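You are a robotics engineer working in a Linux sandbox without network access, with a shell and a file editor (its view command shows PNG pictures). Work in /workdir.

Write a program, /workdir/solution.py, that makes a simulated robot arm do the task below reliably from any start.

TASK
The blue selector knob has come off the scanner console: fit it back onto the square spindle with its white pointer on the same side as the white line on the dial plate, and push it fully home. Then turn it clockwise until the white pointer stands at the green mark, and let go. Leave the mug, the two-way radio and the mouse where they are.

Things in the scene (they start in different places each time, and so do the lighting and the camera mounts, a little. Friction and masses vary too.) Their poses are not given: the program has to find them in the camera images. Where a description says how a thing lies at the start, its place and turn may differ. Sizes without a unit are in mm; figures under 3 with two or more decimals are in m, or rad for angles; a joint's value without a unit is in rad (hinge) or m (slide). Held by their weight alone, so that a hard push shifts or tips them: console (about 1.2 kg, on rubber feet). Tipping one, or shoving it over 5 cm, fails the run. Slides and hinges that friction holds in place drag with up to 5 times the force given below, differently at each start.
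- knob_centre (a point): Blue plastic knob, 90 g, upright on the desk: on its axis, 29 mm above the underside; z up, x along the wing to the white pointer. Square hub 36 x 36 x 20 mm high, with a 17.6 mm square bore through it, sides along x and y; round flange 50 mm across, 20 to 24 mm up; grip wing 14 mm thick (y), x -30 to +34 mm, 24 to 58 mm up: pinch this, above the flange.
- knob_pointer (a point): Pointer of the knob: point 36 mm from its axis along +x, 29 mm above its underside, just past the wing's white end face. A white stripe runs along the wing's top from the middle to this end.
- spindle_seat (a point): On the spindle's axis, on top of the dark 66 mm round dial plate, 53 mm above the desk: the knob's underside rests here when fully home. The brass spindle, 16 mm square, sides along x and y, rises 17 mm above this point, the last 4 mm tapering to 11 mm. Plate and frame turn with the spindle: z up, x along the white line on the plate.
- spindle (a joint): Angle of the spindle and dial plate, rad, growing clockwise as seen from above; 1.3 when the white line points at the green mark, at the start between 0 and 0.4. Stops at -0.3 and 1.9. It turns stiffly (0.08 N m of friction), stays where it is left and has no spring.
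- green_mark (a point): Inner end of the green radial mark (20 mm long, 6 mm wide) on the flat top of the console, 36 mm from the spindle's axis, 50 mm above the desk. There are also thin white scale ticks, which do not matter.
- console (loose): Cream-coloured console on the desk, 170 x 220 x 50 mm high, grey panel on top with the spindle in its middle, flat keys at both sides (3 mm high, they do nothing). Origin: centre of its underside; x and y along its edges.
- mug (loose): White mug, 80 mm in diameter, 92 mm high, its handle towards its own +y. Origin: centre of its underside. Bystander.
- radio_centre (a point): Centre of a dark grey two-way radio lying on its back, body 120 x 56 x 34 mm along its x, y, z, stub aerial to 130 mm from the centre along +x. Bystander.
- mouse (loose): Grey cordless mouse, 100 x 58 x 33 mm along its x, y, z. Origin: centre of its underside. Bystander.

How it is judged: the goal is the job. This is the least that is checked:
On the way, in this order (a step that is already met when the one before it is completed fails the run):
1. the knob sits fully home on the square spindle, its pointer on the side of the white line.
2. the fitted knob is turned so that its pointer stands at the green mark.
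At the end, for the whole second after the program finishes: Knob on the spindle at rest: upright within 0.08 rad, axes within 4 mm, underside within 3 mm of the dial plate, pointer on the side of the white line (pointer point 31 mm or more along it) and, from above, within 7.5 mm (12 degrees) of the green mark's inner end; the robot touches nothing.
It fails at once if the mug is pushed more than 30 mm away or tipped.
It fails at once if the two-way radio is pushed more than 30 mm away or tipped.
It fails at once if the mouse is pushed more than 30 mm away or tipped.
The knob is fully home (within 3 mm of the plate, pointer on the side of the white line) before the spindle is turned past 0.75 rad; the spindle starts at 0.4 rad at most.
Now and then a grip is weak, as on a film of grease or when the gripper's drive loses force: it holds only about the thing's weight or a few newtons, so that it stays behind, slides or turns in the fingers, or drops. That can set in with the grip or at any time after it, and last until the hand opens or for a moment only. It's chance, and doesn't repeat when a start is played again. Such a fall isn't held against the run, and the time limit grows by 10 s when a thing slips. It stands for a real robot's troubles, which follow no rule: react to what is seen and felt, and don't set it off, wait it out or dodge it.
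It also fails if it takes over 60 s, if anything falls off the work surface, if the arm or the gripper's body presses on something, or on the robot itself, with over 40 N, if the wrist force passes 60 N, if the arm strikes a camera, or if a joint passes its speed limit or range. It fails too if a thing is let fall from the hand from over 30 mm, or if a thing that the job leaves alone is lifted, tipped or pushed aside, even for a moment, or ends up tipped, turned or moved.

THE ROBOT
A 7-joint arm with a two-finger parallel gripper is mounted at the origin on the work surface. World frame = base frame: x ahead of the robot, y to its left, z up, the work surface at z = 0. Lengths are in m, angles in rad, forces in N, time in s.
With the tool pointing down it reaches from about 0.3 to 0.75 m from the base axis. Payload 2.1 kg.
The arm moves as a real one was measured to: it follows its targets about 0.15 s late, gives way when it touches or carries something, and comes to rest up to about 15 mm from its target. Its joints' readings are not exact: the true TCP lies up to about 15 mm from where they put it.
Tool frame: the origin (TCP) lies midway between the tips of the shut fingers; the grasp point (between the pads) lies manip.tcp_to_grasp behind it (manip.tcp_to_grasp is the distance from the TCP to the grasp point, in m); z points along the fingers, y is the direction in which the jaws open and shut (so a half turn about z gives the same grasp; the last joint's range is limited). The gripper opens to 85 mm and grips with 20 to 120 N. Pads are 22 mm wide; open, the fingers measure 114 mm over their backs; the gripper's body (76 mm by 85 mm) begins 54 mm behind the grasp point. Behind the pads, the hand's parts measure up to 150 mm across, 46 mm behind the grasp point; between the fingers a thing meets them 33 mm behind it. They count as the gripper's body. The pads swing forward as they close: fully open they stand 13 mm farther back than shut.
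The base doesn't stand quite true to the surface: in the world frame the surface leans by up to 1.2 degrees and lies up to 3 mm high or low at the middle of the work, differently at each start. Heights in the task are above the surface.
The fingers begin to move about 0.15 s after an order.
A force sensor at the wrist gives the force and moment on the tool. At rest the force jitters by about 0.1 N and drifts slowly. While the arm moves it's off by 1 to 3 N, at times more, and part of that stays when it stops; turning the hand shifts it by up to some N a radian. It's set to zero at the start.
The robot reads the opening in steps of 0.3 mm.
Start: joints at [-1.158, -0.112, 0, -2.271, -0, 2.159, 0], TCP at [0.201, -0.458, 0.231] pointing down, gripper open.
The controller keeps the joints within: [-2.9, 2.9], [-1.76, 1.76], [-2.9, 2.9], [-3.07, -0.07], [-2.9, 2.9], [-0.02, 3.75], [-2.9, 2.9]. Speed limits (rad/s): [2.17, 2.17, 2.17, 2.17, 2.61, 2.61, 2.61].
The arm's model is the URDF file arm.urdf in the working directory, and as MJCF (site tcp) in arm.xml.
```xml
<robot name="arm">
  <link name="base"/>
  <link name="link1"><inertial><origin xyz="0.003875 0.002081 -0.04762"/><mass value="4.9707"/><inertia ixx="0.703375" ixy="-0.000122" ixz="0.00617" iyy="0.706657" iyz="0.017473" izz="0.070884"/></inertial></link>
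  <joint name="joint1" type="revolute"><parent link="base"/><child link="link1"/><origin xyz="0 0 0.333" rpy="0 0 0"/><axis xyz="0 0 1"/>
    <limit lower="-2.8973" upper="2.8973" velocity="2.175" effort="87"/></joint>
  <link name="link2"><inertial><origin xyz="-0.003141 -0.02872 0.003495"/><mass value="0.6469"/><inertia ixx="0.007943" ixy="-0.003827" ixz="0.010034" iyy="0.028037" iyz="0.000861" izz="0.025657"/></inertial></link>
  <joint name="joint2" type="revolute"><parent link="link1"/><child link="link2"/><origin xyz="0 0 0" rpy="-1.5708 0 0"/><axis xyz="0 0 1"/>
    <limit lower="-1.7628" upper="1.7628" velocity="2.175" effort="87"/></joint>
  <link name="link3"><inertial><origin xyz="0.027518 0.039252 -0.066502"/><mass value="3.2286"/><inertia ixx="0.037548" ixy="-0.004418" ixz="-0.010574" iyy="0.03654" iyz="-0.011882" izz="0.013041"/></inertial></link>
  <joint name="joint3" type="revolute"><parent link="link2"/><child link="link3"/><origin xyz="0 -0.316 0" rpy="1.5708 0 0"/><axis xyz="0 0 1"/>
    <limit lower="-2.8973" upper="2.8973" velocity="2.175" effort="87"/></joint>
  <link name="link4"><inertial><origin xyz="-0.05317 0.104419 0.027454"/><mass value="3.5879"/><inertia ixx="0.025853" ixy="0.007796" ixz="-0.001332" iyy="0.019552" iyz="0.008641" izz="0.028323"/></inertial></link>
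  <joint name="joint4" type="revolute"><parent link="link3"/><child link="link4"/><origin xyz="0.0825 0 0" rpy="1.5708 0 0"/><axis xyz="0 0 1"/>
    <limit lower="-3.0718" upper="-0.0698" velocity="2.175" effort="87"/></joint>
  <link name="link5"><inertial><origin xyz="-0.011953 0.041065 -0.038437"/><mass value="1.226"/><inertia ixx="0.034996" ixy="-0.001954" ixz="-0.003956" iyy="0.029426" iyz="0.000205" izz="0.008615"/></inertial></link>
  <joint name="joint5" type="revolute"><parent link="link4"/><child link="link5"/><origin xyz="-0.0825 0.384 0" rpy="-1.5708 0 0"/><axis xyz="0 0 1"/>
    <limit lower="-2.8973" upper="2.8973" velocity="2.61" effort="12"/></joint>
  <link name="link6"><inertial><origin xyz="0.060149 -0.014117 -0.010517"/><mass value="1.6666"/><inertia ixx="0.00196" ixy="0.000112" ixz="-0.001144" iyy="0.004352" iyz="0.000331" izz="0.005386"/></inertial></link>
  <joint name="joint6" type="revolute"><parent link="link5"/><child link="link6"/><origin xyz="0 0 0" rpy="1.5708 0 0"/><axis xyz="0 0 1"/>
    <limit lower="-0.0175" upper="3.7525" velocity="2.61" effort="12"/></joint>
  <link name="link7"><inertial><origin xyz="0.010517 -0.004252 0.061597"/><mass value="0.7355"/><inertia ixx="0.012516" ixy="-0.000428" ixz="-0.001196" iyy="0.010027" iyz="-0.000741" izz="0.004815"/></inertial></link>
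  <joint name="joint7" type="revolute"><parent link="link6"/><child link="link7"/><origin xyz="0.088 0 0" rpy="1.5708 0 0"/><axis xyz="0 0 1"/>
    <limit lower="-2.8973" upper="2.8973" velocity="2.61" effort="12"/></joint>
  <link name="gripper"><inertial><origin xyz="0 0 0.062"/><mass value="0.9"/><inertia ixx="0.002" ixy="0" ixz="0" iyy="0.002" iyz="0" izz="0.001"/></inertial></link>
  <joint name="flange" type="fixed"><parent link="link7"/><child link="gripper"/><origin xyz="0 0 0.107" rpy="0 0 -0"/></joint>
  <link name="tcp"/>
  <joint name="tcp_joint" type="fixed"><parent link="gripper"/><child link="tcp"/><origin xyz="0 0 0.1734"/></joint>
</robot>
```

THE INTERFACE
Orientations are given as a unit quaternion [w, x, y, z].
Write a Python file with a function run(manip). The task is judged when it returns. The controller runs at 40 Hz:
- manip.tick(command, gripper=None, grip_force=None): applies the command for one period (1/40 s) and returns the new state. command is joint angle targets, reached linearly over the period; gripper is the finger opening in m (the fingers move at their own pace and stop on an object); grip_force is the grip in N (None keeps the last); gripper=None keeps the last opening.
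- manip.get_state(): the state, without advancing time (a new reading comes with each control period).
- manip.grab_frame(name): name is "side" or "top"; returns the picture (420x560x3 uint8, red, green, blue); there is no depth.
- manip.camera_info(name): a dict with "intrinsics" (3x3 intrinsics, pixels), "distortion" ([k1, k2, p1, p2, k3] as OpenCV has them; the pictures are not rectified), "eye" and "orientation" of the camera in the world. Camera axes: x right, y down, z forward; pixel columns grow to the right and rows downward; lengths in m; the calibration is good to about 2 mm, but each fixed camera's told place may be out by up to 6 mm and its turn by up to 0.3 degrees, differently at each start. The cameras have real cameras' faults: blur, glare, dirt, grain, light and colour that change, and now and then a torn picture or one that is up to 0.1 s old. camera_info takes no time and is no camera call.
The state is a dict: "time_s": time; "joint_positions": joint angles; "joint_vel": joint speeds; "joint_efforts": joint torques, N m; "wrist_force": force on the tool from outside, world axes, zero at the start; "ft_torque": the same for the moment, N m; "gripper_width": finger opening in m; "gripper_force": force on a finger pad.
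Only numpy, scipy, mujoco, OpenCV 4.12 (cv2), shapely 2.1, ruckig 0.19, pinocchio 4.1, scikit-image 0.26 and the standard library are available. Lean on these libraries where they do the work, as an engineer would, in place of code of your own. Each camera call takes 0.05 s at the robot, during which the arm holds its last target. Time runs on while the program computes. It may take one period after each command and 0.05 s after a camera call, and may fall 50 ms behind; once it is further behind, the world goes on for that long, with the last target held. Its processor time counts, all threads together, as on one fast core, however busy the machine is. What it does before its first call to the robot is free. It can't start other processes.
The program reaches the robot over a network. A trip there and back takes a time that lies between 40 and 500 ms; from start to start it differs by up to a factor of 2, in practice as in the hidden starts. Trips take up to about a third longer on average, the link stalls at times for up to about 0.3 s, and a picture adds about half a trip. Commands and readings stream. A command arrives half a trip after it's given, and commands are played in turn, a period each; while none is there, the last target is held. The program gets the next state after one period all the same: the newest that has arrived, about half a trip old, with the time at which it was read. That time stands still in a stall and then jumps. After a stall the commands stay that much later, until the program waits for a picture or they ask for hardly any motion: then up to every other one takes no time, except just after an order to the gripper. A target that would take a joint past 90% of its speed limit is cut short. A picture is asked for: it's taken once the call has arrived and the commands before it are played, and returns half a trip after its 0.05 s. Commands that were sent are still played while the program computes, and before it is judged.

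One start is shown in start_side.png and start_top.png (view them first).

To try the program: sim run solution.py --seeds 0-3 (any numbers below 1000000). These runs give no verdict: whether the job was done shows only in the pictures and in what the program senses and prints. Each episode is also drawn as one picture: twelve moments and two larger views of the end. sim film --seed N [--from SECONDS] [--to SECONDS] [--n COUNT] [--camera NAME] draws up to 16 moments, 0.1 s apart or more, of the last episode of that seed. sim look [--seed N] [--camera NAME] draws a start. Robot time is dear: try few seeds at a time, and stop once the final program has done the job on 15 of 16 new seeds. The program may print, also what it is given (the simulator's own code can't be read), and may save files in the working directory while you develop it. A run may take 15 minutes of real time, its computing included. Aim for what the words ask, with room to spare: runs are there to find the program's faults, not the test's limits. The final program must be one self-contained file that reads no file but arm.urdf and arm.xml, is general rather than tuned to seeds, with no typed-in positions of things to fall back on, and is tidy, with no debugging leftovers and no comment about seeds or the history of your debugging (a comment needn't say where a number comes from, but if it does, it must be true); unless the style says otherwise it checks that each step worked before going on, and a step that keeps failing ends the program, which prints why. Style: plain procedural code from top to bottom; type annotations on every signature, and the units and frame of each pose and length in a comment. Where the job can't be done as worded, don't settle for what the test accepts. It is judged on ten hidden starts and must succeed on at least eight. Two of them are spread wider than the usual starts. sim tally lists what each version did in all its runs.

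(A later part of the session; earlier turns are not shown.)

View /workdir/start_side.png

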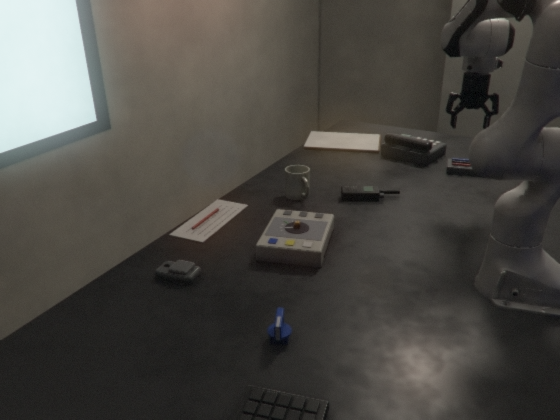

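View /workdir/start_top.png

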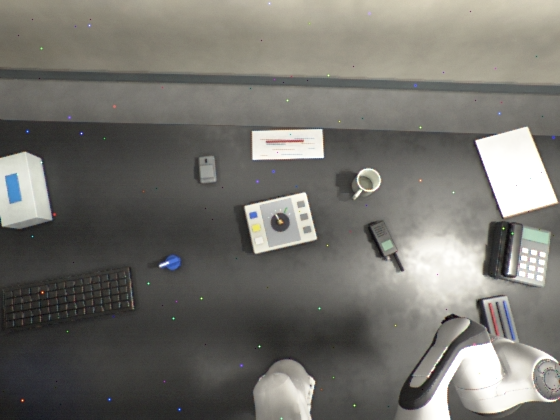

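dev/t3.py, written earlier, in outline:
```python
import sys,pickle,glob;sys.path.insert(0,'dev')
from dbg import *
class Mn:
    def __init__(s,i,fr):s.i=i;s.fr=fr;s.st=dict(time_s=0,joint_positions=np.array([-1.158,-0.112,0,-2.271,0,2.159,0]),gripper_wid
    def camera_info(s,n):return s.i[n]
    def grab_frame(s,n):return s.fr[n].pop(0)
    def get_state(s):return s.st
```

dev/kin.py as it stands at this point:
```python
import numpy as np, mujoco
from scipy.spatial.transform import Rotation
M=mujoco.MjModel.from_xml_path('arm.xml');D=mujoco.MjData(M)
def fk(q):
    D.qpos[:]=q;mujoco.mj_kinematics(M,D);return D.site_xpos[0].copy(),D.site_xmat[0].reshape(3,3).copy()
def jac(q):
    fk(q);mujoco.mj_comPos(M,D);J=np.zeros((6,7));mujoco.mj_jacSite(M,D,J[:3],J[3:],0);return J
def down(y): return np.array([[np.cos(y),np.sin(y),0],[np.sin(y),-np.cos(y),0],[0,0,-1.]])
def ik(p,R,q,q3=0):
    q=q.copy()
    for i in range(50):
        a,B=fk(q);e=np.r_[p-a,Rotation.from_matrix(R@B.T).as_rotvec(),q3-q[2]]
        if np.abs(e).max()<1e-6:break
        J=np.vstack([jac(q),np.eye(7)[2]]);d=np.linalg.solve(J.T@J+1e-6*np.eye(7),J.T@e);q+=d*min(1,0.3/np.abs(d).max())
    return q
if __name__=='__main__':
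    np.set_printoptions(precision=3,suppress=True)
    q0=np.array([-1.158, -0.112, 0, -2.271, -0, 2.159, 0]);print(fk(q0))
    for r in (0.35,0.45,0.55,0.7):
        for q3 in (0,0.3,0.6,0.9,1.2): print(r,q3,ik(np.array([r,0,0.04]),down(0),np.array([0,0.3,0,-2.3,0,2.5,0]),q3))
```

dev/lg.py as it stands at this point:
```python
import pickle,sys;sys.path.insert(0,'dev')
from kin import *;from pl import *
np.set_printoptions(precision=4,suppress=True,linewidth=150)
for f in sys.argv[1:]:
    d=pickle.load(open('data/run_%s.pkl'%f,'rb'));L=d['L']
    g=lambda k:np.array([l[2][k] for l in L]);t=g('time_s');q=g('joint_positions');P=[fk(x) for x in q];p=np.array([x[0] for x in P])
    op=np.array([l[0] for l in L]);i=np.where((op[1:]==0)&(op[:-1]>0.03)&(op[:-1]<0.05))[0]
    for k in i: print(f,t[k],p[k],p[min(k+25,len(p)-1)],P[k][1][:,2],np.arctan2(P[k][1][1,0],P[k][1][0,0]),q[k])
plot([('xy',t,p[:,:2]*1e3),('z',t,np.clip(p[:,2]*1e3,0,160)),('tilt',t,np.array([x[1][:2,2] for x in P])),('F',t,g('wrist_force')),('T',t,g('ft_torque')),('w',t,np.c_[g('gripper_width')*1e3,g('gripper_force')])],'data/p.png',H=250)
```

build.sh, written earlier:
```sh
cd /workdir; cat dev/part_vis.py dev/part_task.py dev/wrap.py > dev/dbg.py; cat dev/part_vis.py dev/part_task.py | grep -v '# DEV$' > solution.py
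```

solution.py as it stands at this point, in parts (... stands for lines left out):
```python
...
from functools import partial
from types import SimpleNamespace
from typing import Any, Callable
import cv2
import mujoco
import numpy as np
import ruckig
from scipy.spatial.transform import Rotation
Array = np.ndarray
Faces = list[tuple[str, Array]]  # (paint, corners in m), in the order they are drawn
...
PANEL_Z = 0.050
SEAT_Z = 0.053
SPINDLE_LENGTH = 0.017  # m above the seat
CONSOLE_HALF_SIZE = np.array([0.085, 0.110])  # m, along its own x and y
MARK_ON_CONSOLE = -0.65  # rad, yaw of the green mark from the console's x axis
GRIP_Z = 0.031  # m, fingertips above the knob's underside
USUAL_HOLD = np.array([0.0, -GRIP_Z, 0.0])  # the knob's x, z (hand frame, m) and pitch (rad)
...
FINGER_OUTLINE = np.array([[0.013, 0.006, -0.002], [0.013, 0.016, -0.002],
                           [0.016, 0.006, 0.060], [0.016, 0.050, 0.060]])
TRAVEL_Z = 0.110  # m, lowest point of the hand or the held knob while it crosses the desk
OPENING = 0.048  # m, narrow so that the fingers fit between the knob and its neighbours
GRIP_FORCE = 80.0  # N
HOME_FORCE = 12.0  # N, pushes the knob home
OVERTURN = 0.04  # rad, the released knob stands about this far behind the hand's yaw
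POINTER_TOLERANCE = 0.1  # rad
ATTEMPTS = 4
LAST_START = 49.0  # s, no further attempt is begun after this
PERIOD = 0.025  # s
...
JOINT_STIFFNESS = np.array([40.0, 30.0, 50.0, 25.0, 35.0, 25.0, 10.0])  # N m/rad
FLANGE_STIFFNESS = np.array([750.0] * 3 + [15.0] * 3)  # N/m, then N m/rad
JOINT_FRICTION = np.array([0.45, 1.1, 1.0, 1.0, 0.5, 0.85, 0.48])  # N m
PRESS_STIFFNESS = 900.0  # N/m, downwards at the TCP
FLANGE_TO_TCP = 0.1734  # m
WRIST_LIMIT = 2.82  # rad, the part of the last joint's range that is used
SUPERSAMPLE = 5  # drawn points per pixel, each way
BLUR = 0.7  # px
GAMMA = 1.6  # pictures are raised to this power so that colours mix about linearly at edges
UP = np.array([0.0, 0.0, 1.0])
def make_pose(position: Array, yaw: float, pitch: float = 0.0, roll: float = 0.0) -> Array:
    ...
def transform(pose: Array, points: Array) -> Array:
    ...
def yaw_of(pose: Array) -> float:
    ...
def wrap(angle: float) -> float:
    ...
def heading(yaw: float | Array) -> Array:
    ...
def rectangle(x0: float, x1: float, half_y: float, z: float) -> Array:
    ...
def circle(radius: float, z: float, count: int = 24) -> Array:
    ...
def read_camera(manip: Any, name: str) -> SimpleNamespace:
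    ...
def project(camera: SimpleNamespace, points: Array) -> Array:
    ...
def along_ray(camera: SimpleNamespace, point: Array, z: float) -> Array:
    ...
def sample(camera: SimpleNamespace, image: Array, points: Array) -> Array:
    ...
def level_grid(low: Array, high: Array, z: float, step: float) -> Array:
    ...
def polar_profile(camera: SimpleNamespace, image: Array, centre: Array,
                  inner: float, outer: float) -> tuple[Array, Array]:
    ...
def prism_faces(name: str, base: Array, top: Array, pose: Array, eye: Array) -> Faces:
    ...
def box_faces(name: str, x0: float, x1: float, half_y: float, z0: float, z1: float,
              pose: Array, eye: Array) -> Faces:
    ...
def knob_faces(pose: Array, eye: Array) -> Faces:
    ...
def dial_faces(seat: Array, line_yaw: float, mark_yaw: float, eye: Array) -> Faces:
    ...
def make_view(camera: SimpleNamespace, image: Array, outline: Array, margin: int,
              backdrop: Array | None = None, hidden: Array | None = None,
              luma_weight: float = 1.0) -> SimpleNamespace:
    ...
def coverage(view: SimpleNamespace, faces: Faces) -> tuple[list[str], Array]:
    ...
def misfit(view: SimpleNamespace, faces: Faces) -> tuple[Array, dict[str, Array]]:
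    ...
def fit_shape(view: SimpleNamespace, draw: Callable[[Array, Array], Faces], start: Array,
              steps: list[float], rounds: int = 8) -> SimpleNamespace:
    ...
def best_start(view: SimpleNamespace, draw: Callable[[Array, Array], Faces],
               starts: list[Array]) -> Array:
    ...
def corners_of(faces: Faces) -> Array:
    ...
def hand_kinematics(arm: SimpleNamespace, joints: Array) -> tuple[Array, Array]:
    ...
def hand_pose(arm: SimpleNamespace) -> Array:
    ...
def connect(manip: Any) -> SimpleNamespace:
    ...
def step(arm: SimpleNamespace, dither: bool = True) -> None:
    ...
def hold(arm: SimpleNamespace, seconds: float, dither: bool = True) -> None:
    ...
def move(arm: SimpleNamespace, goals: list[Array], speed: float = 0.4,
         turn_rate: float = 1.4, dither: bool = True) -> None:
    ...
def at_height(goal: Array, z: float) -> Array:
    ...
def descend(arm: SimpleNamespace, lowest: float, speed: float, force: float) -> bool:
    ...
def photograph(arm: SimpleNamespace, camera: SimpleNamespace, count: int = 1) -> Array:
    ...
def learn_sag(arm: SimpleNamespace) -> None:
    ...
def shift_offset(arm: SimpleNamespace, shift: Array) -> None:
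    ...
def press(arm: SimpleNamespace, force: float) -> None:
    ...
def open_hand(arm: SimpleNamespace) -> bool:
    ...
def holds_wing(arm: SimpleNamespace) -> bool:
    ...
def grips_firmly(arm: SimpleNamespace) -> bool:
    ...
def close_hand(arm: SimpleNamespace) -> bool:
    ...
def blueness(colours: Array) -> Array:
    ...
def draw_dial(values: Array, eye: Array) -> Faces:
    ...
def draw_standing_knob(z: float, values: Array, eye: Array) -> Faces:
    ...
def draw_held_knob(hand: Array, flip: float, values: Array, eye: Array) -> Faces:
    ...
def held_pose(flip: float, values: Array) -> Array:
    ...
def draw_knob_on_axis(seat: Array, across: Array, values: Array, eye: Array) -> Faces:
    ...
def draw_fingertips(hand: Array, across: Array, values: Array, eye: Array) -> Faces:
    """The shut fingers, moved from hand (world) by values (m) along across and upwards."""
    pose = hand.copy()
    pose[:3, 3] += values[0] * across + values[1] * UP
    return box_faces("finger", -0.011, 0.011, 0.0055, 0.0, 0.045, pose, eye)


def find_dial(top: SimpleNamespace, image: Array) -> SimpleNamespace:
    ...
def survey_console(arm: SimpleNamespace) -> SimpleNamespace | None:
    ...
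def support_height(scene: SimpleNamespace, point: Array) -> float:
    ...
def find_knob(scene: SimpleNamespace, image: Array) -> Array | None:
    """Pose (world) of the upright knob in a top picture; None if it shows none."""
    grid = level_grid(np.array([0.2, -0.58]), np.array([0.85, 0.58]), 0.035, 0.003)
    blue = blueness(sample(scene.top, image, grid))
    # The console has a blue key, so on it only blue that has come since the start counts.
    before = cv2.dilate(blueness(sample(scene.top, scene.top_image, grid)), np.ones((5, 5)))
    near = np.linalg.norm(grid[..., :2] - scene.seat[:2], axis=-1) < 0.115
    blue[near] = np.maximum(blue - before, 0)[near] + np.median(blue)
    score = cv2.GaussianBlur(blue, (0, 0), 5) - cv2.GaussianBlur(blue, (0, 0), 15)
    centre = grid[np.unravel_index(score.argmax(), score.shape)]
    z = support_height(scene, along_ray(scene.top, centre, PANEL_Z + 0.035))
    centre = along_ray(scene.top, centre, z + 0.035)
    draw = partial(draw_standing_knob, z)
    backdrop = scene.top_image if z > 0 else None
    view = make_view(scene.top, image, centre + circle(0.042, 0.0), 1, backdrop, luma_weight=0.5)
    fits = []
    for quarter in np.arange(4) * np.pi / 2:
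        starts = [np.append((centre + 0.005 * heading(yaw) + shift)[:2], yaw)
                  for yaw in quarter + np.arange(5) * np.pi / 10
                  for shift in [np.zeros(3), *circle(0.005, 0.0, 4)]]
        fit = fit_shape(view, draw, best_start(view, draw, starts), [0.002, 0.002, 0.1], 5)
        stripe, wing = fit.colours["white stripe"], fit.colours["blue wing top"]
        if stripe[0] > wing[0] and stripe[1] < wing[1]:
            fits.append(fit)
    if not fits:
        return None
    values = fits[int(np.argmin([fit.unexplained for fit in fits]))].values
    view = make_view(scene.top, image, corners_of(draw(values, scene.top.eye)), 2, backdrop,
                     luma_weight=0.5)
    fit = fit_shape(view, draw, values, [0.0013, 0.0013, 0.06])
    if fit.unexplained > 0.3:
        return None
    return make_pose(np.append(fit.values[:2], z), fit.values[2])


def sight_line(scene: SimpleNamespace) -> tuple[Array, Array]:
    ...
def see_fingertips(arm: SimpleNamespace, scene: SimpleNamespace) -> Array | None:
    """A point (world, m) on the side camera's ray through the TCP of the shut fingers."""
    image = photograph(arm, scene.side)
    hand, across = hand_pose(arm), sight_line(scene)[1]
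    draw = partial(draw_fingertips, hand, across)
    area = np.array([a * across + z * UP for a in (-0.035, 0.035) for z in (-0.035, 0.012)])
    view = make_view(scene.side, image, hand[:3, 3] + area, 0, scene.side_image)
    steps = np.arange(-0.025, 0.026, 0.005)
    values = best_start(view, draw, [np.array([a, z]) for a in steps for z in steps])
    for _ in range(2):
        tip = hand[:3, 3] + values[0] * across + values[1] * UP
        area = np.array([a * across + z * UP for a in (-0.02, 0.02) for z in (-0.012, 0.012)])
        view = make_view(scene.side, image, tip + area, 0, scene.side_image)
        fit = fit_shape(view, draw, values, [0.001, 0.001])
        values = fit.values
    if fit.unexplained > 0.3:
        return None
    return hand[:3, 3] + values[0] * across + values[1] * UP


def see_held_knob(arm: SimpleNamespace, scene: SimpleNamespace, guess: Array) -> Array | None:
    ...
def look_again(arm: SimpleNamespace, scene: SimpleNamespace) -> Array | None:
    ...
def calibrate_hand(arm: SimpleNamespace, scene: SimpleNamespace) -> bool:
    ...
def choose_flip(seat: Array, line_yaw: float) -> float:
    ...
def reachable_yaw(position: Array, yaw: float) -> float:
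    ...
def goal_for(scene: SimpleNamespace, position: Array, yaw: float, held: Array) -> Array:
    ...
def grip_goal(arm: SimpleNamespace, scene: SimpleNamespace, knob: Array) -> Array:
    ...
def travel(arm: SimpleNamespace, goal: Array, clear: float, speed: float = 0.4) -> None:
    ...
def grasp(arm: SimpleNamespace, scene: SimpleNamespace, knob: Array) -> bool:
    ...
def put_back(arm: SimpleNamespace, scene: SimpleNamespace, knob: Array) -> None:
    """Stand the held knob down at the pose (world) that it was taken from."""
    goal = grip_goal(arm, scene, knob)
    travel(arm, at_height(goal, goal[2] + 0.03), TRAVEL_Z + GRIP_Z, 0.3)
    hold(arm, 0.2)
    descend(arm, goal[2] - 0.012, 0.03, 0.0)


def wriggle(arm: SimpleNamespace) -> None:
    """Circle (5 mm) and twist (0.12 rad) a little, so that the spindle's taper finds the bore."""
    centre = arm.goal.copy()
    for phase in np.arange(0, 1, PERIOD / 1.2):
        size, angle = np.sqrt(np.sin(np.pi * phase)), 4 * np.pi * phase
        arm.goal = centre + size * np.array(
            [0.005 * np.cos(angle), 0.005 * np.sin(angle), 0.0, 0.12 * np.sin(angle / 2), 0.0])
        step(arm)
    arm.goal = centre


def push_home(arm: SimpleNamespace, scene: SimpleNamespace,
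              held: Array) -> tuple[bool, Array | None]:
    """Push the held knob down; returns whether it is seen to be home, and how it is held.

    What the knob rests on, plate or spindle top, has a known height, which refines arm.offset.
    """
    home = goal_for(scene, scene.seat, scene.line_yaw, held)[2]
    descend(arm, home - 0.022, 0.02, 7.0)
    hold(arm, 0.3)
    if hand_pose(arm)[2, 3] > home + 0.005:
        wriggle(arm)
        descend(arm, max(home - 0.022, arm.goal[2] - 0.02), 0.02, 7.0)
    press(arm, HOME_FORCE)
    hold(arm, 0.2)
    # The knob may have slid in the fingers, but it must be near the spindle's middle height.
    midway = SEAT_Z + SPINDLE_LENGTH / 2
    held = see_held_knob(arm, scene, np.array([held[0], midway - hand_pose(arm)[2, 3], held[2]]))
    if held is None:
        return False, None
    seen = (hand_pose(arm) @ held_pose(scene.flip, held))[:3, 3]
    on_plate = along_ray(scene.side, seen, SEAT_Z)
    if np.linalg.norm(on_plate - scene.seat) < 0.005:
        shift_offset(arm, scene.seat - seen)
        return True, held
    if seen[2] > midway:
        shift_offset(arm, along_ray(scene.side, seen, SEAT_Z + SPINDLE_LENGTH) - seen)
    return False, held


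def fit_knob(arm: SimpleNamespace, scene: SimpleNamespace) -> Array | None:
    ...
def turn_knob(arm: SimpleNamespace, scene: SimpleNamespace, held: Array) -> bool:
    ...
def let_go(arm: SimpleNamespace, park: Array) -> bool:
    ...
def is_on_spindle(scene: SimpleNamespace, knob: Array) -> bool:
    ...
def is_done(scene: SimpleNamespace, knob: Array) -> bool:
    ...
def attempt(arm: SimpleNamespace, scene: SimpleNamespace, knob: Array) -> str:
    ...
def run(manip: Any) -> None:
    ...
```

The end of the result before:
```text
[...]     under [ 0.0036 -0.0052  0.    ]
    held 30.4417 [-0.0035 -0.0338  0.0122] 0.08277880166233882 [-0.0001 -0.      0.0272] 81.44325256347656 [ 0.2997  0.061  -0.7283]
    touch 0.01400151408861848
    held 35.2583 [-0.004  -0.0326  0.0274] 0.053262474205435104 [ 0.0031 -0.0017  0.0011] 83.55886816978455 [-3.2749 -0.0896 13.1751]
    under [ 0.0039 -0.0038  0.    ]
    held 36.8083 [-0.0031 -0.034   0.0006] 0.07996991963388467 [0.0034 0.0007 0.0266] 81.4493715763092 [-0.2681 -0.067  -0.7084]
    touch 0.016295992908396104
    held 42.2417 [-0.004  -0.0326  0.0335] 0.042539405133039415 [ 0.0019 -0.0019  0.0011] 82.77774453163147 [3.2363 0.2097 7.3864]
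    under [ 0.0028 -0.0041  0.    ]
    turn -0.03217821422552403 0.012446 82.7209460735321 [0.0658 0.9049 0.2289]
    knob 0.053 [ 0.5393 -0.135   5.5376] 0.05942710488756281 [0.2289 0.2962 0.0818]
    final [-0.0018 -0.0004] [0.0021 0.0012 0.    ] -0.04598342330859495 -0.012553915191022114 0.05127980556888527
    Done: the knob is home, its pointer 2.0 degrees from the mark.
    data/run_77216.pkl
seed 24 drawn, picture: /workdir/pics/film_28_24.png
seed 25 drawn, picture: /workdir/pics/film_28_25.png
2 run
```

```bash
cd /workdir; cat > dev/z2.py <<'E'
import sys,pickle;sys.path.insert(0,'dev')
from t3 import *
import kin
o=[]
for f,p in [('84487',(.5,.05,.07)),('77216',(.537,-.136,.08))]:
    d=pickle.load(open('data/run_%s.pkl'%f,'rb'));m=Mn(d['info'],None)
    S=[x for x in d['F'] if x[1]=='side'];c=project(read_camera(m,'side'),np.array(p)).astype(int)
    for x in S[2:]:
        im=x[2];o.append(cv2.resize(im[c[1]-30:c[1]+30,c[0]-30:c[0]+30],(360,360),interpolation=cv2.INTER_CUBIC));print(f,x[3]['time_s'],kin.fk(x[3]['joint_positions'])[0])
o+=[o[0]*0]*(-len(o)%5)
cv2.imwrite('data/p.png',np.vstack([np.hstack(o[i:i+5]) for i in range(0,len(o),5)])[:,:,::-1])
E
python3 dev/z2.py; cp data/p.png data/p2.png; python3 dev/lg.py 77216
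```

View /workdir/data/p2.png

View /workdir/data/p.png

```text
84487 1.4 [ 0.2004 -0.4576  0.2289]
84487 5.2583 [0.4738 0.0603 0.0744]
84487 7.2083 [0.4741 0.0607 0.0746]
77216 1.35 [ 0.2004 -0.4576  0.2289]
77216 5.0417 [ 0.4823 -0.1556  0.0742]
77216 17.5167 [ 0.5416 -0.1263  0.138 ]
77216 22.2833 [ 0.5473 -0.127   0.1112]
77216 23.925 [ 0.5484 -0.136   0.1233]
77216 28.8667 [ 0.5516 -0.1377  0.0942]
77216 30.4417 [ 0.5491 -0.1355  0.1215]
77216 35.2583 [ 0.5523 -0.1369  0.0942]
77216 36.8083 [ 0.5522 -0.135   0.1211]
77216 42.2417 [ 0.5511 -0.1371  0.0943]
77216 49.5917 [ 0.2098 -0.4645  0.2421]
77216 49.775 [ 0.2098 -0.4645  0.2421]
77216 12.2667 [0.509  0.2352 0.039 ] [0.5103 0.2359 0.0396] [-0.0061 -0.0037 -1.    ] -2.201523569092031 [ 0.4301  0.3829  0.0029 -2.1763 -0.0034  2.552   2.6371]
```

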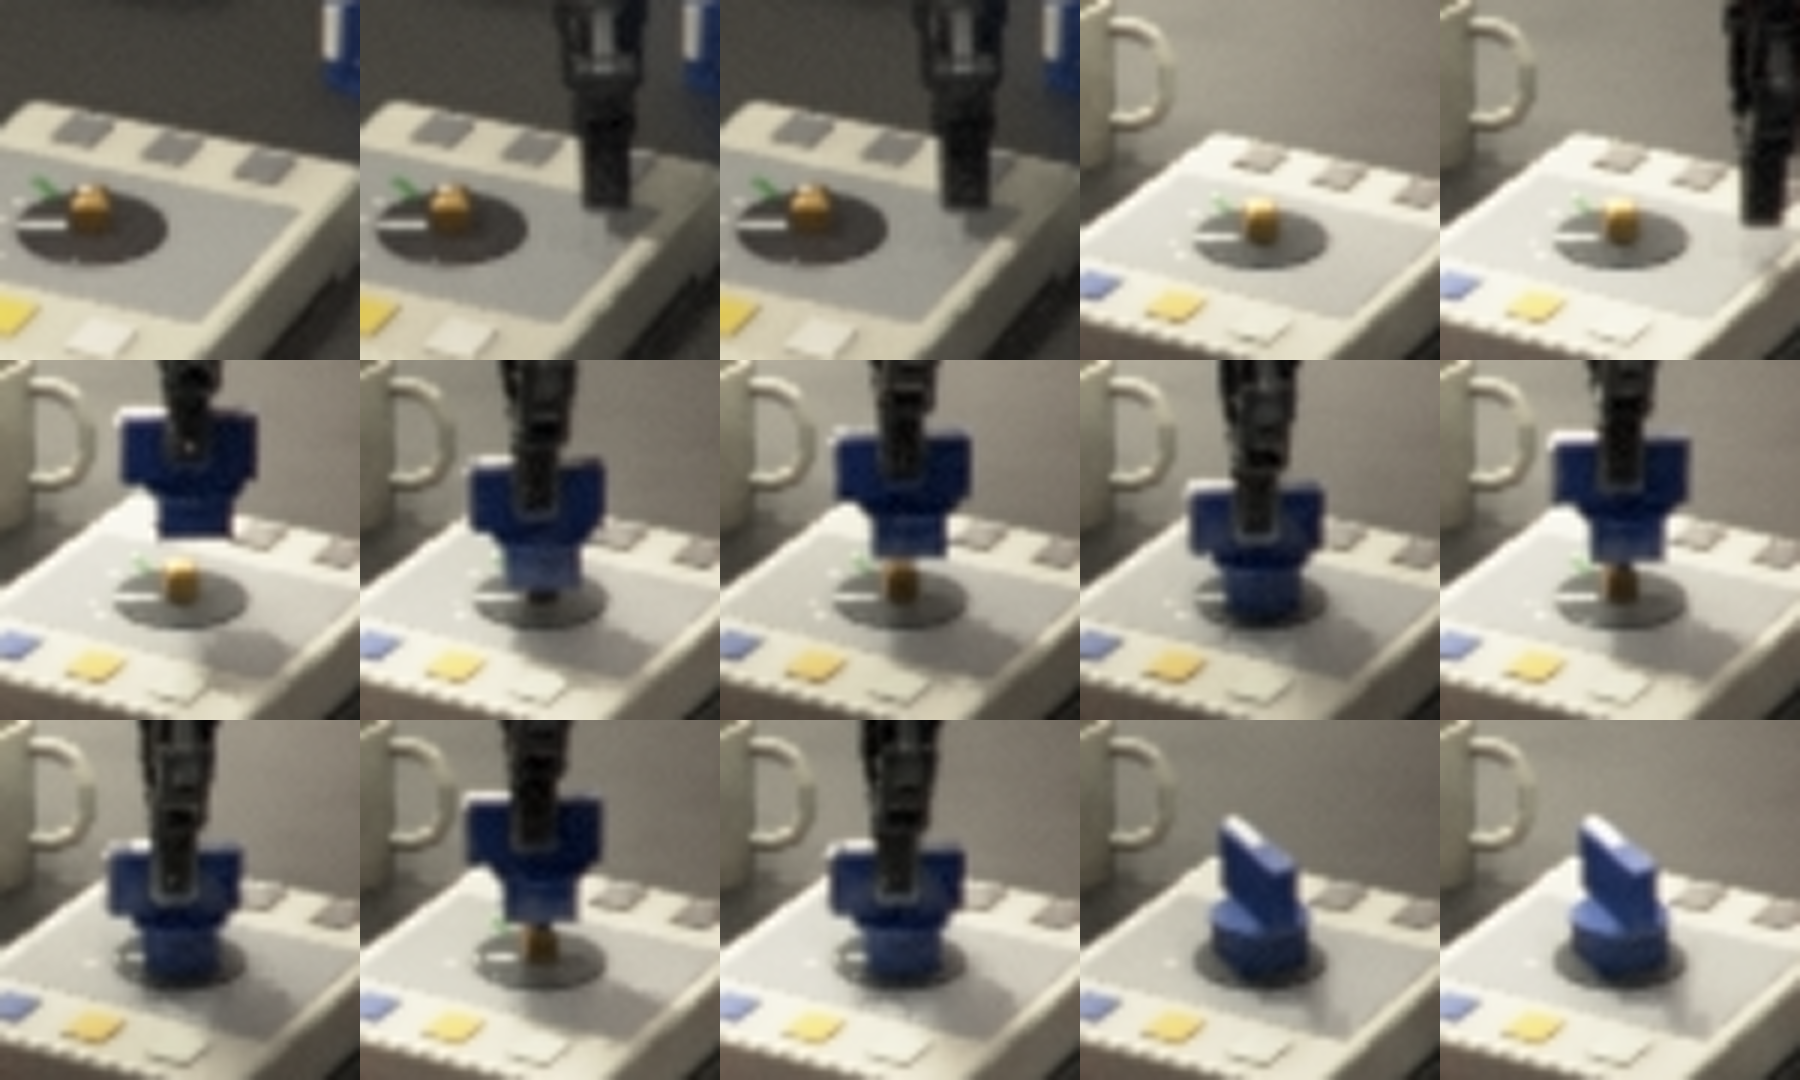

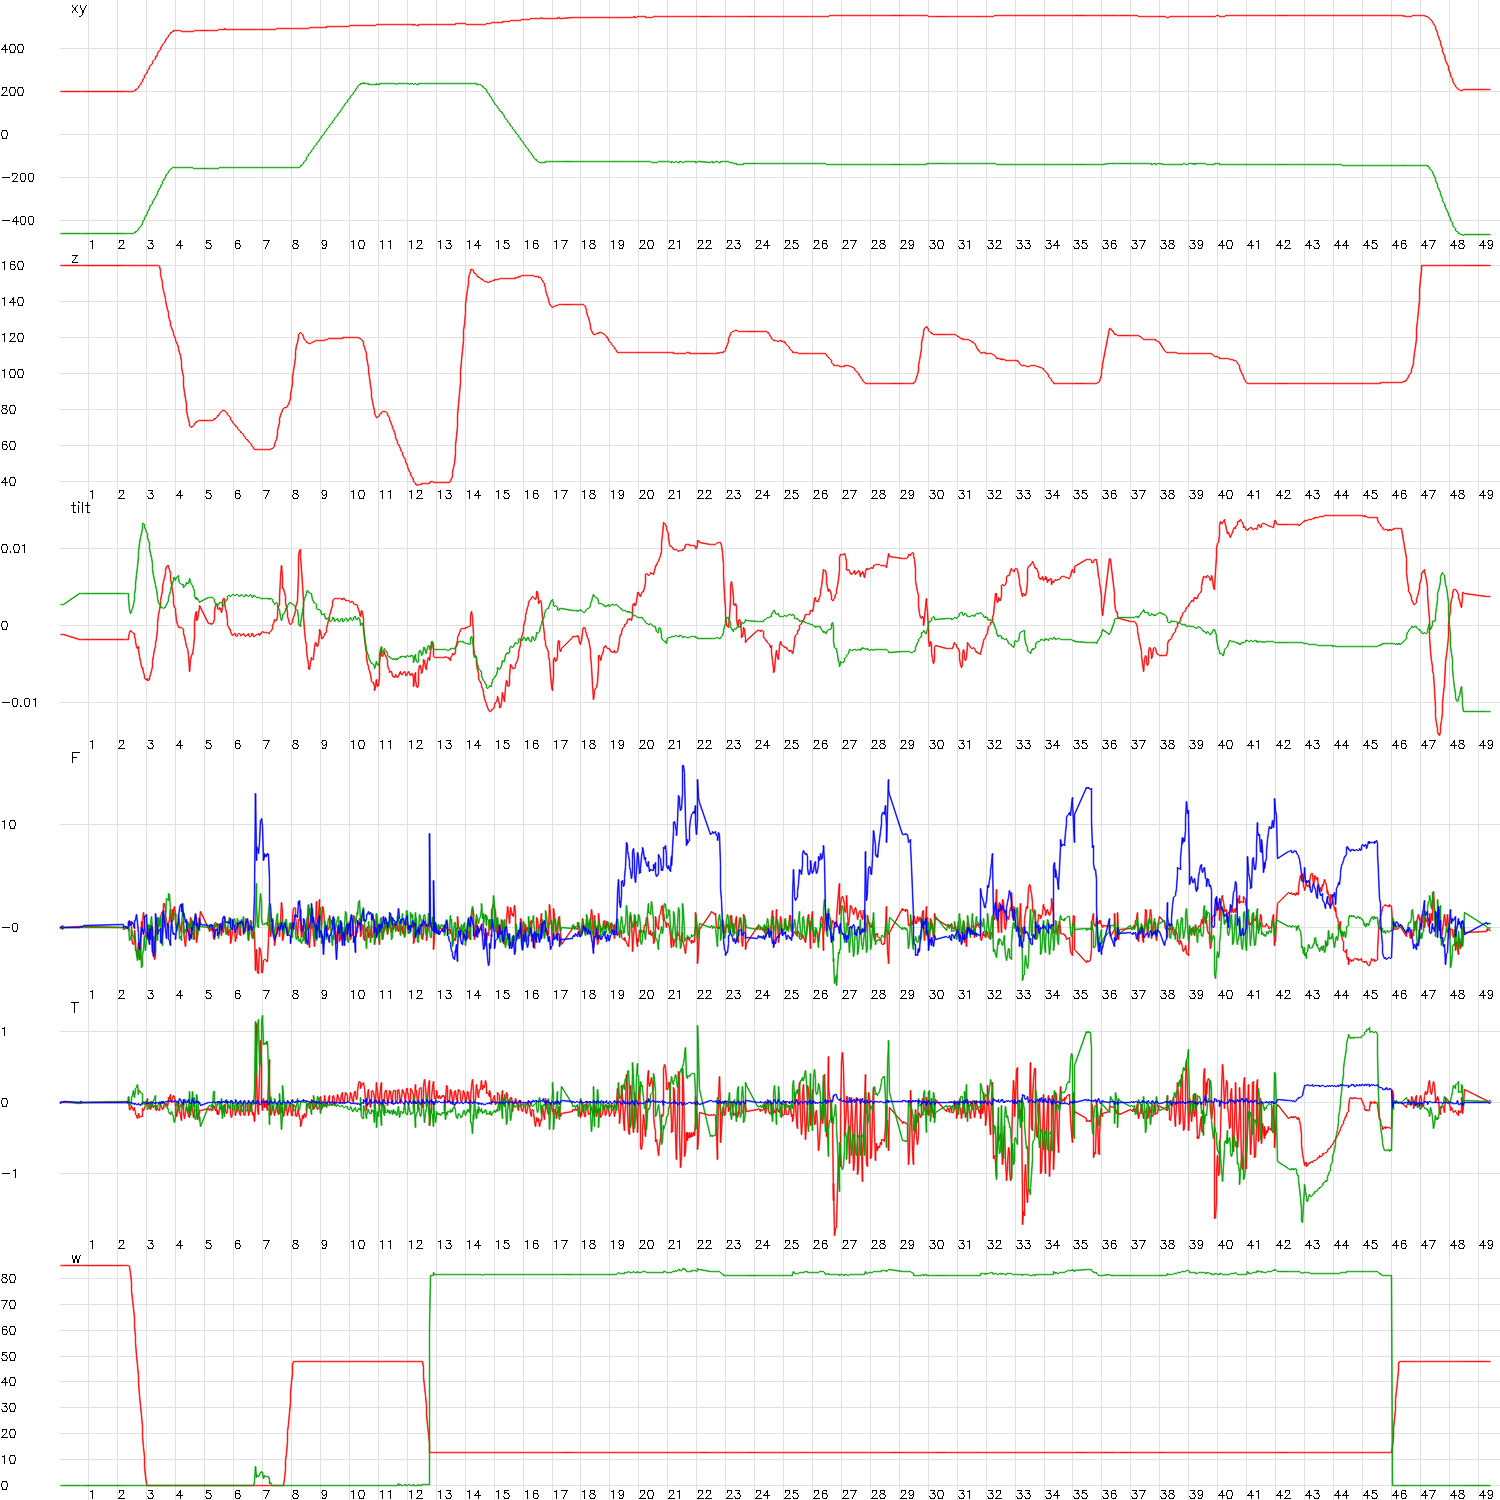

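```bash
cd /workdir; cat > dev/t8.py <<'E'
import sys,pickle,glob,time;sys.path.insert(0,'dev')
from t3 import *
import io,contextlib
def halo(hand,across,hy,values,eye):
    tip=hand[:3,3]+values[0]*across+values[1]*UP
    quad=lambda a0,a1,z0,z1:tip+np.array([a*across+z*UP for a,z in((a0,z0),(a1,z0),(a1,z1),(a0,z1))])
    pose=hand.copy();pose[:3,3]=tip
    return [('l',quad(-.06,0,-.003,.06)),('r',quad(0,.06,-.003,.06))]+box_faces("finger",-0.011,0.011,hy,0.0,0.045,pose,eye)
def plain(hand,across,hy,values,eye): return halo(hand,across,hy,values,eye)[2:]
def est(sc,image,hand,pw,fn,bd,w,lo,hi):
    across=sight_line(sc)[1];T=lambda x,p:255*(x/255)**p
    draw=partial(plain,hand,across,.0055)
    area=np.array([a*across+z*UP for a in(-.035,.035) for z in(-.035,.012)])
    view=make_view(sc.side,T(image,.25),hand[:3,3]+area,0,T(sc.side_image,.25));st=np.arange(-.025,.026,.005)
    v=best_start(view,draw,[np.array([a,z]) for a in st for z in st]);v=fit_shape(view,draw,v,[.0015,.0015]).values
    draw=partial(fn,hand,across,.0055)
    for _ in range(2):
        tip=hand[:3,3]+v[0]*across+v[1]*UP;area=np.array([a*across+z*UP for a in(-w,w) for z in(lo,hi)])
        r=fit_shape(make_view(sc.side,T(image,pw),tip+area,0,T(sc.side_image,pw) if bd else None),draw,v,[.001,.001]);v=r.values
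    return hand[:3,3]+v[0]*across+v[1]*UP,r.unexplained
VAR=[(1,plain,1,.02,-.012,.012),(.5,plain,1,.02,-.012,.012),(.25,plain,1,.02,-.012,.012),(1,halo,0,.018,-.009,.010),(.5,halo,0,.018,-.009,.010),(.5,halo,1,.02,-.012,.012)]
E_=[]
for f in sorted(glob.glob('data/run_*')):
    d=pickle.load(open(f,'rb'));F=d['F'];L=d['L']
    tops=[x for x in F if x[1]=='top'];sides=[x for x in F if x[1]=='side'];s0=[x[2] for x in sides if x[0]<20];rest=[x for x in sides if x[0]>20]
    if not rest: continue
    m=Mn(d['info'],dict(top=[tops[0][2],tops[1][2],tops[1][2]],side=[s0[0],s0[1],s0[-1]]));arm=connect(m)
    with contextlib.redirect_stdout(io.StringIO()): sc=survey_console(arm)
    H=lambda s:hand_kinematics(arm,s['joint_positions'])[0]
    x=rest[0];hand=H(x[3]);h0=hand[:3,3].copy();hand[:3,3]+=sc.gap;I=255*(x[2].astype(np.float32)/255)**GAMMA
    zt=min(H(l[2])[2,3] for l in L[x[0]:x[0]+100]);held=[x for x in rest if x[3]['gripper_width']>.01 and x[3]['gripper_width']<.02]
    row=[];un=[]
    for var in VAR:
        tip,u=est(sc,I,hand,*var);off=along_ray(sc.side,tip,PANEL_Z+h0[2]-zt)-h0;un.append(u)
        if held: hs=H(held[-1][3]);row.append(1e3*(hs[:3,3]+off-sc.seat)@hs[:3,1])
        else: row.append(1e3*(tip-hand[:3,3])[2])
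    sh=''
    if len(tops)>3:
        a,b=[cv2.cvtColor(np.mean([t[2] for t in tt],0).astype(np.float32),cv2.COLOR_RGB2GRAY) for tt in(tops[:2],tops[-2:])]
        c=project(sc.top,sc.seat).astype(int);mk=np.zeros(a.shape,np.uint8);cv2.circle(mk,tuple(map(int,c)),48,255,-1);cv2.circle(mk,tuple(map(int,c)),22,0,-1)
        sl=np.s_[c[1]-50:c[1]+50,c[0]-50:c[0]+50];W=cv2.findTransformECC(a[sl],b[sl],np.eye(2,3,dtype=np.float32),cv2.MOTION_EUCLIDEAN,(3,50,1e-5),mk[sl],3)[1];sh=np.r_[(W@[50,50,1]-50)*3.4,W[1,0]].round(3)
    print(f[9:14],np.round(row,1),np.round(un,2),sh)
    if held:E_.append(row)
print(np.mean(E_,0),np.std(E_,0))
E
python3 dev/t8.py
```

```text
15944 [-1.8 -2.3 -2.6 -1.5 -1.9 -1.9] [0.03 0.04 0.04 0.08 0.07 0.06] [-0.037  0.12   0.   ]
16018 [-4.7 -5.9 -6.5  1.6 -3.9 -5.3] [0.05 0.05 0.06 0.21 0.2  0.05] 
16368 [-2.5 -3.6 -4.5 -2.4 -3.5 -3.7] [0.04 0.06 0.09 0.08 0.09 0.08] [ 0.005  0.172 -0.001]
18144 [-0.2 -4.  -5.3 -1.  -3.2 -4.1] [0.04 0.07 0.11 0.06 0.08 0.12] [0.039 0.059 0.   ]
18577 [-0.7 -2.5 -3.1 -0.7 -2.4 -2.6] [0.05 0.11 0.12 0.07 0.12 0.1 ] [-1.712 -0.155  0.001]
18892 [ 1.6  0.3 -0.5 -0.5 -1.5 -0.9] [0.13 0.11 0.12 0.17 0.13 0.17] [-0.073 -0.006 -0.   ]
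56365 [-0.9 -3.1 -4.4 -1.7 -3.7 -3.3] [0.07 0.04 0.06 0.11 0.08 0.07] [ 0.002 -0.01  -0.   ]
56366 [-2.1 -3.8 -4.1 -2.6 -3.9 -3.9] [0.03 0.05 0.09 0.06 0.07 0.07] [-0.03  -0.161  0.001]
58344 [ 1.  -1.7 -3.4 -3.4 -4.  -1.8] [0.15 0.15 0.2  0.32 0.19 0.14] [-0.015  0.226 -0.001]
61302 [ 0.3 -0.7 -1.6 -0.7 -1.6 -1.6] [0.13 0.13 0.13 0.12 0.1  0.12] [-0.008 -0.     0.   ]
65844 [-2.9 -4.4 -5.5 -2.7 -4.5 -4.8] [0.02 0.07 0.19 0.08 0.09 0.06] [-0.483  0.045  0.002]
68718 [-2.9 -3.5 -4.3 -2.6 -3.6 -5.5] [0.13 0.1  0.12 0.2  0.14 0.1 ] [-0.315 -0.516 -0.001]
70782 [ 1.4 -1.6 -2.9  0.9 -2.2 -2.2] [0.04 0.05 0.06 0.09 0.07 0.06] [-0.04  -0.151 -0.   ]
77216 [-3.4 -5.4 -6.7 -4.  -5.5 -5.4] [0.02 0.03 0.08 0.06 0.06 0.05] [-1.47  -0.036  0.002]
78502 [-0.8 -2.4 -3.5 -1.7 -2.9 -3. ] [0.1  0.08 0.08 0.14 0.11 0.1 ] [0.028 0.012 0.   ]
79040 [ 1.  -0.6 -1.7  1.6  0.  -0.8] [0.03 0.03 0.04 0.07 0.05 0.05] [ 0.096  0.721 -0.002]
84487 [-16.1 -15.1 -14.1 -18.5 -14.2 -14.8] [0.44 0.3  0.26 0.24 0.2  0.18] 
86376 [-0.8 -2.7 -3.6 -0.4 -2.  -2.8] [0.14 0.1  0.08 0.17 0.09 0.11] 
93903 [-7.  -5.9 -5.2 -6.4 -5.5 -5.4] [0.05 0.05 0.08 0.08 0.05 0.04] [-0.098  0.763 -0.   ]
94093 [ 1.2 -0.4 -0.6  2.4  0.4 -1. ] [0.14 0.1  0.1  0.26 0.18 0.1 ] 
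97067 [-2.7 -3.8 -4.4 -3.2 -3.8 -3.8] [0.03 0.03 0.03 0.04 0.03 0.03] [ 0.011 -0.004 -0.   ]
[-1.0534 -2.7355 -3.6342 -1.1901 -2.8333 -3.0615] [1.8021 1.6568 1.7076 1.7712 1.4675 1.5019]
```

```bash
cd /workdir; python3 - <<'E'
s=open('dev/part_task.py').read()
def R(a,b):
    global s
    assert s.count(a)==1,(a,s.count(a));s=s.replace(a,b)
R('0.011, 0.0055, 0.0, 0.045','0.011, 0.0045, 0.0, 0.045')
R('''    view = make_view(scene.side, image, hand[:3, 3] + area, 0, scene.side_image)
    steps = np.arange(-0.025, 0.026, 0.005)
    values = best_start(view, draw, [np.array([a, z]) for a in steps for z in steps])
''','''    # The rough search uses a root of the brightness, in which the fingers outweigh their shadow.
    view = make_view(scene.side, 64 * image ** 0.25, hand[:3, 3] + area, 0,
                     64 * scene.side_image ** 0.25)
    steps = np.arange(-0.025, 0.026, 0.005)
    values = best_start(view, draw, [np.array([a, z]) for a in steps for z in steps])
    values = fit_shape(view, draw, values, [0.0015, 0.0015]).values
''')
R('''    if fit.unexplained > 0.3:
        return None
    return hand[:3, 3] + values[0] * across + values[1] * UP
''','''    tip = hand[:3, 3] + values[0] * across + values[1] * UP
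    inside = tip + np.array([[0.006 * UP - 0.004 * across, 0.006 * UP + 0.004 * across]])
    shade = (sample(scene.side, image, inside).mean()
             / sample(scene.side, scene.side_image, inside).mean())
    print("shade", shade)  # DEV
    return tip if shade < 0.55 and fit.unexplained < 0.7 else None
''')
a=s.index('def wriggle');b=s.index('def push_home')
s=s[:a]+'''def wriggle(arm: SimpleNamespace) -> None:
    """Circle (5 mm) and twist (0.12 rad) a little, until the spindle's taper finds the bore."""
    centre, height = arm.goal.copy(), hand_pose(arm)[2, 3]
    for phase in np.arange(0, 1, PERIOD / 1.4):
        size, angle = np.sqrt(np.sin(np.pi * phase)), 4 * np.pi * phase
        arm.goal = centre + size * np.array(
            [0.005 * np.cos(angle), 0.005 * np.sin(angle), 0.0, 0.12 * np.sin(angle / 2), 0.0])
        step(arm)
        if hand_pose(arm)[2, 3] < height - 0.004:
            centre[:2] = hand_pose(arm)[:2, 3]
            break
    move(arm, [centre])


'''+s[b:]
R('''    on_plate = along_ray(scene.side, seen, SEAT_Z)
    print("under", on_plate - scene.seat)  # DEV
    if np.linalg.norm(on_plate - scene.seat) < 0.005:
''','''    # The camera looks down at a slant, so 9 mm along its line of sight is about 4.5 mm in height.
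    miss = np.array(sight_line(scene)) @ (along_ray(scene.side, seen, SEAT_Z) - scene.seat)
    print("under", miss)  # DEV
    if abs(miss[0]) < 0.009 and abs(miss[1]) < 0.006:
''')
open('dev/part_task.py','w').write(s)
E
sh dev/build.sh; sed -i 's/0.023/0.027/;s/23 mm/27 mm/' dev/inj_miss.py; cat dev/dbg.py dev/inj_miss.py > dev/miss.py; sim run dev/miss.py --seeds 24-25
```

```text
seed 24: ran (42.03 s, 1.94 s of it while the program computed)
  peaks (forces smoothed over 0.04 s; joint_speed as a share of its limit): {'wrist_N': 15.17, 'joint_speed': 0.66}
  printed:
    dial [ 0.5248  0.0865  0.4576 -0.6355] 0.03466457581151149 [ 0.536   0.0673  0.4152 -0.6561] 0.03289911166364644 0.18333333333333332
    knob 0.0 [ 0.5169 -0.2174  1.2365] 0.06343445503279192 [0.0548 0.0598]
    INJECT knob 27 mm aside
    tips [ 0.0126 -0.0166] 0.43173179599269224
    shade 0.05886654
    offset 7.2417 [-0.0189  0.0117 -0.0065] [ 0.0007  0.0002 -0.0036]
    blocked [-0.0005 -0.0002  0.0207]
    close 13.8333 0.0 0.0
    knob 0.0 [ 0.5218 -0.2188  1.2348] 0.061655209804080534 [0.0523 0.0533]
    Attempt 1: the wing could not be gripped firmly.
    close 23.6333 81.67931914329529 0.012446
    INJECT 11 mm depth error
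    held 27.1083 [ 0.0047 -0.0382  0.0412] 0.10863324146957799 [0.0036 0.0024 0.0341] 83.44121932983398 [-0.0421 -0.0592 -1.6758]
    touch 0.013399187509714042
    held 32.7667 [ 0.0052 -0.0378  0.034 ] 0.11076137212650172 [ 0.0037 -0.0046 -0.0022] 85.05635619163513 [-0.7286 -0.0992 10.5056]
    under [ 0.0016 -0.0012]
    turn -0.027227488130652233 0.012192 84.4412899017334 [-0.478   0.076   0.1829]
    knob 0.053 [0.5356 0.0677 5.6578] 0.10123955898147921 [0.2354 0.1039]
    final [ 0.0009 -0.0006] [-0.0005  0.0004  0.    ] -0.008202247971569765 0.010139923310604537 0.05774972589137595
    Done: the knob is home, its pointer 0.1 degrees from the mark.
    data/run_84487.pkl
seed 25: ran (42.13 s, 1.94 s of it while the program computed)
  peaks (forces smoothed over 0.04 s; joint_speed as a share of its limit): {'wrist_N': 16.95, 'joint_speed': 0.68}
  printed:
    dial [ 0.5355 -0.1331  0.5226 -0.7331] 0.03820338893502243 [ 0.5372 -0.1362  0.4545 -0.7441] 0.038691328477123234 0.17500000000000002
    knob 0.0 [0.4846 0.2425 4.0792] 0.1400350784584543 [0.1278]
    INJECT knob 27 mm aside
    tips [ 0.0087 -0.0115] 0.02135529944185298
    shade 0.039489903
    offset 6.9583 [-0.0107  0.0039 -0.0079] [ 0.0003 -0.0002 -0.0039]
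    blocked [-0.0012 -0.0004  0.0213]
    blocked [ 0.0087 -0.0074  0.0213]
    close 16.2583 81.8601143360138 0.012446
    INJECT 11 mm depth error
    held 20.675 [-0.0058 -0.0326  0.0264] 0.029839929614962905 [-0.0059 -0.0019  0.04  ] 81.51857256889343 [-0.3202  0.1097 -1.0546]
    touch 0.013144217690789384
    held 25.9083 [-0.0048 -0.0323  0.0114] 0.0469210963412738 [ 0.0043 -0.0013  0.0131] 83.06573152542114 [1.5538 0.1743 9.4347]
    under [ 0.0311 -0.0035]
    held 27.5083 [-0.005  -0.0334  0.0078] 0.08769524899094597 [-0.0001 -0.0006  0.0276] 81.48845314979553 [ 0.0716 -0.2199 -1.0775]
    touch 0.016102471769750742
    held 33.0833 [-0.0053 -0.0317  0.0319] 0.03988903726740505 [ 0.0032 -0.0042  0.0006] 82.93115973472595 [ 2.5443 -1.5735  8.5563]
    under [ 0.0064 -0.0013]
    turn -0.032892909622286304 0.012446 83.0342423915863 [-0.1284  1.3754  0.2488]
    knob 0.053 [ 0.5393 -0.137   5.5629] 0.05072498830033976 [0.2179 0.2941 0.0697]
    final [-0.0013  0.0003] [ 0.0021 -0.0009  0.    ] -0.04902842240393124 0.012819685891347632 0.052470147629501265
    Done: the knob is home, its pointer 1.6 degrees from the mark.
    data/run_77216.pkl
seed 24 drawn, picture: /workdir/pics/film_30_24.png
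seed 25 drawn, picture: /workdir/pics/film_30_25.png
2 run
```

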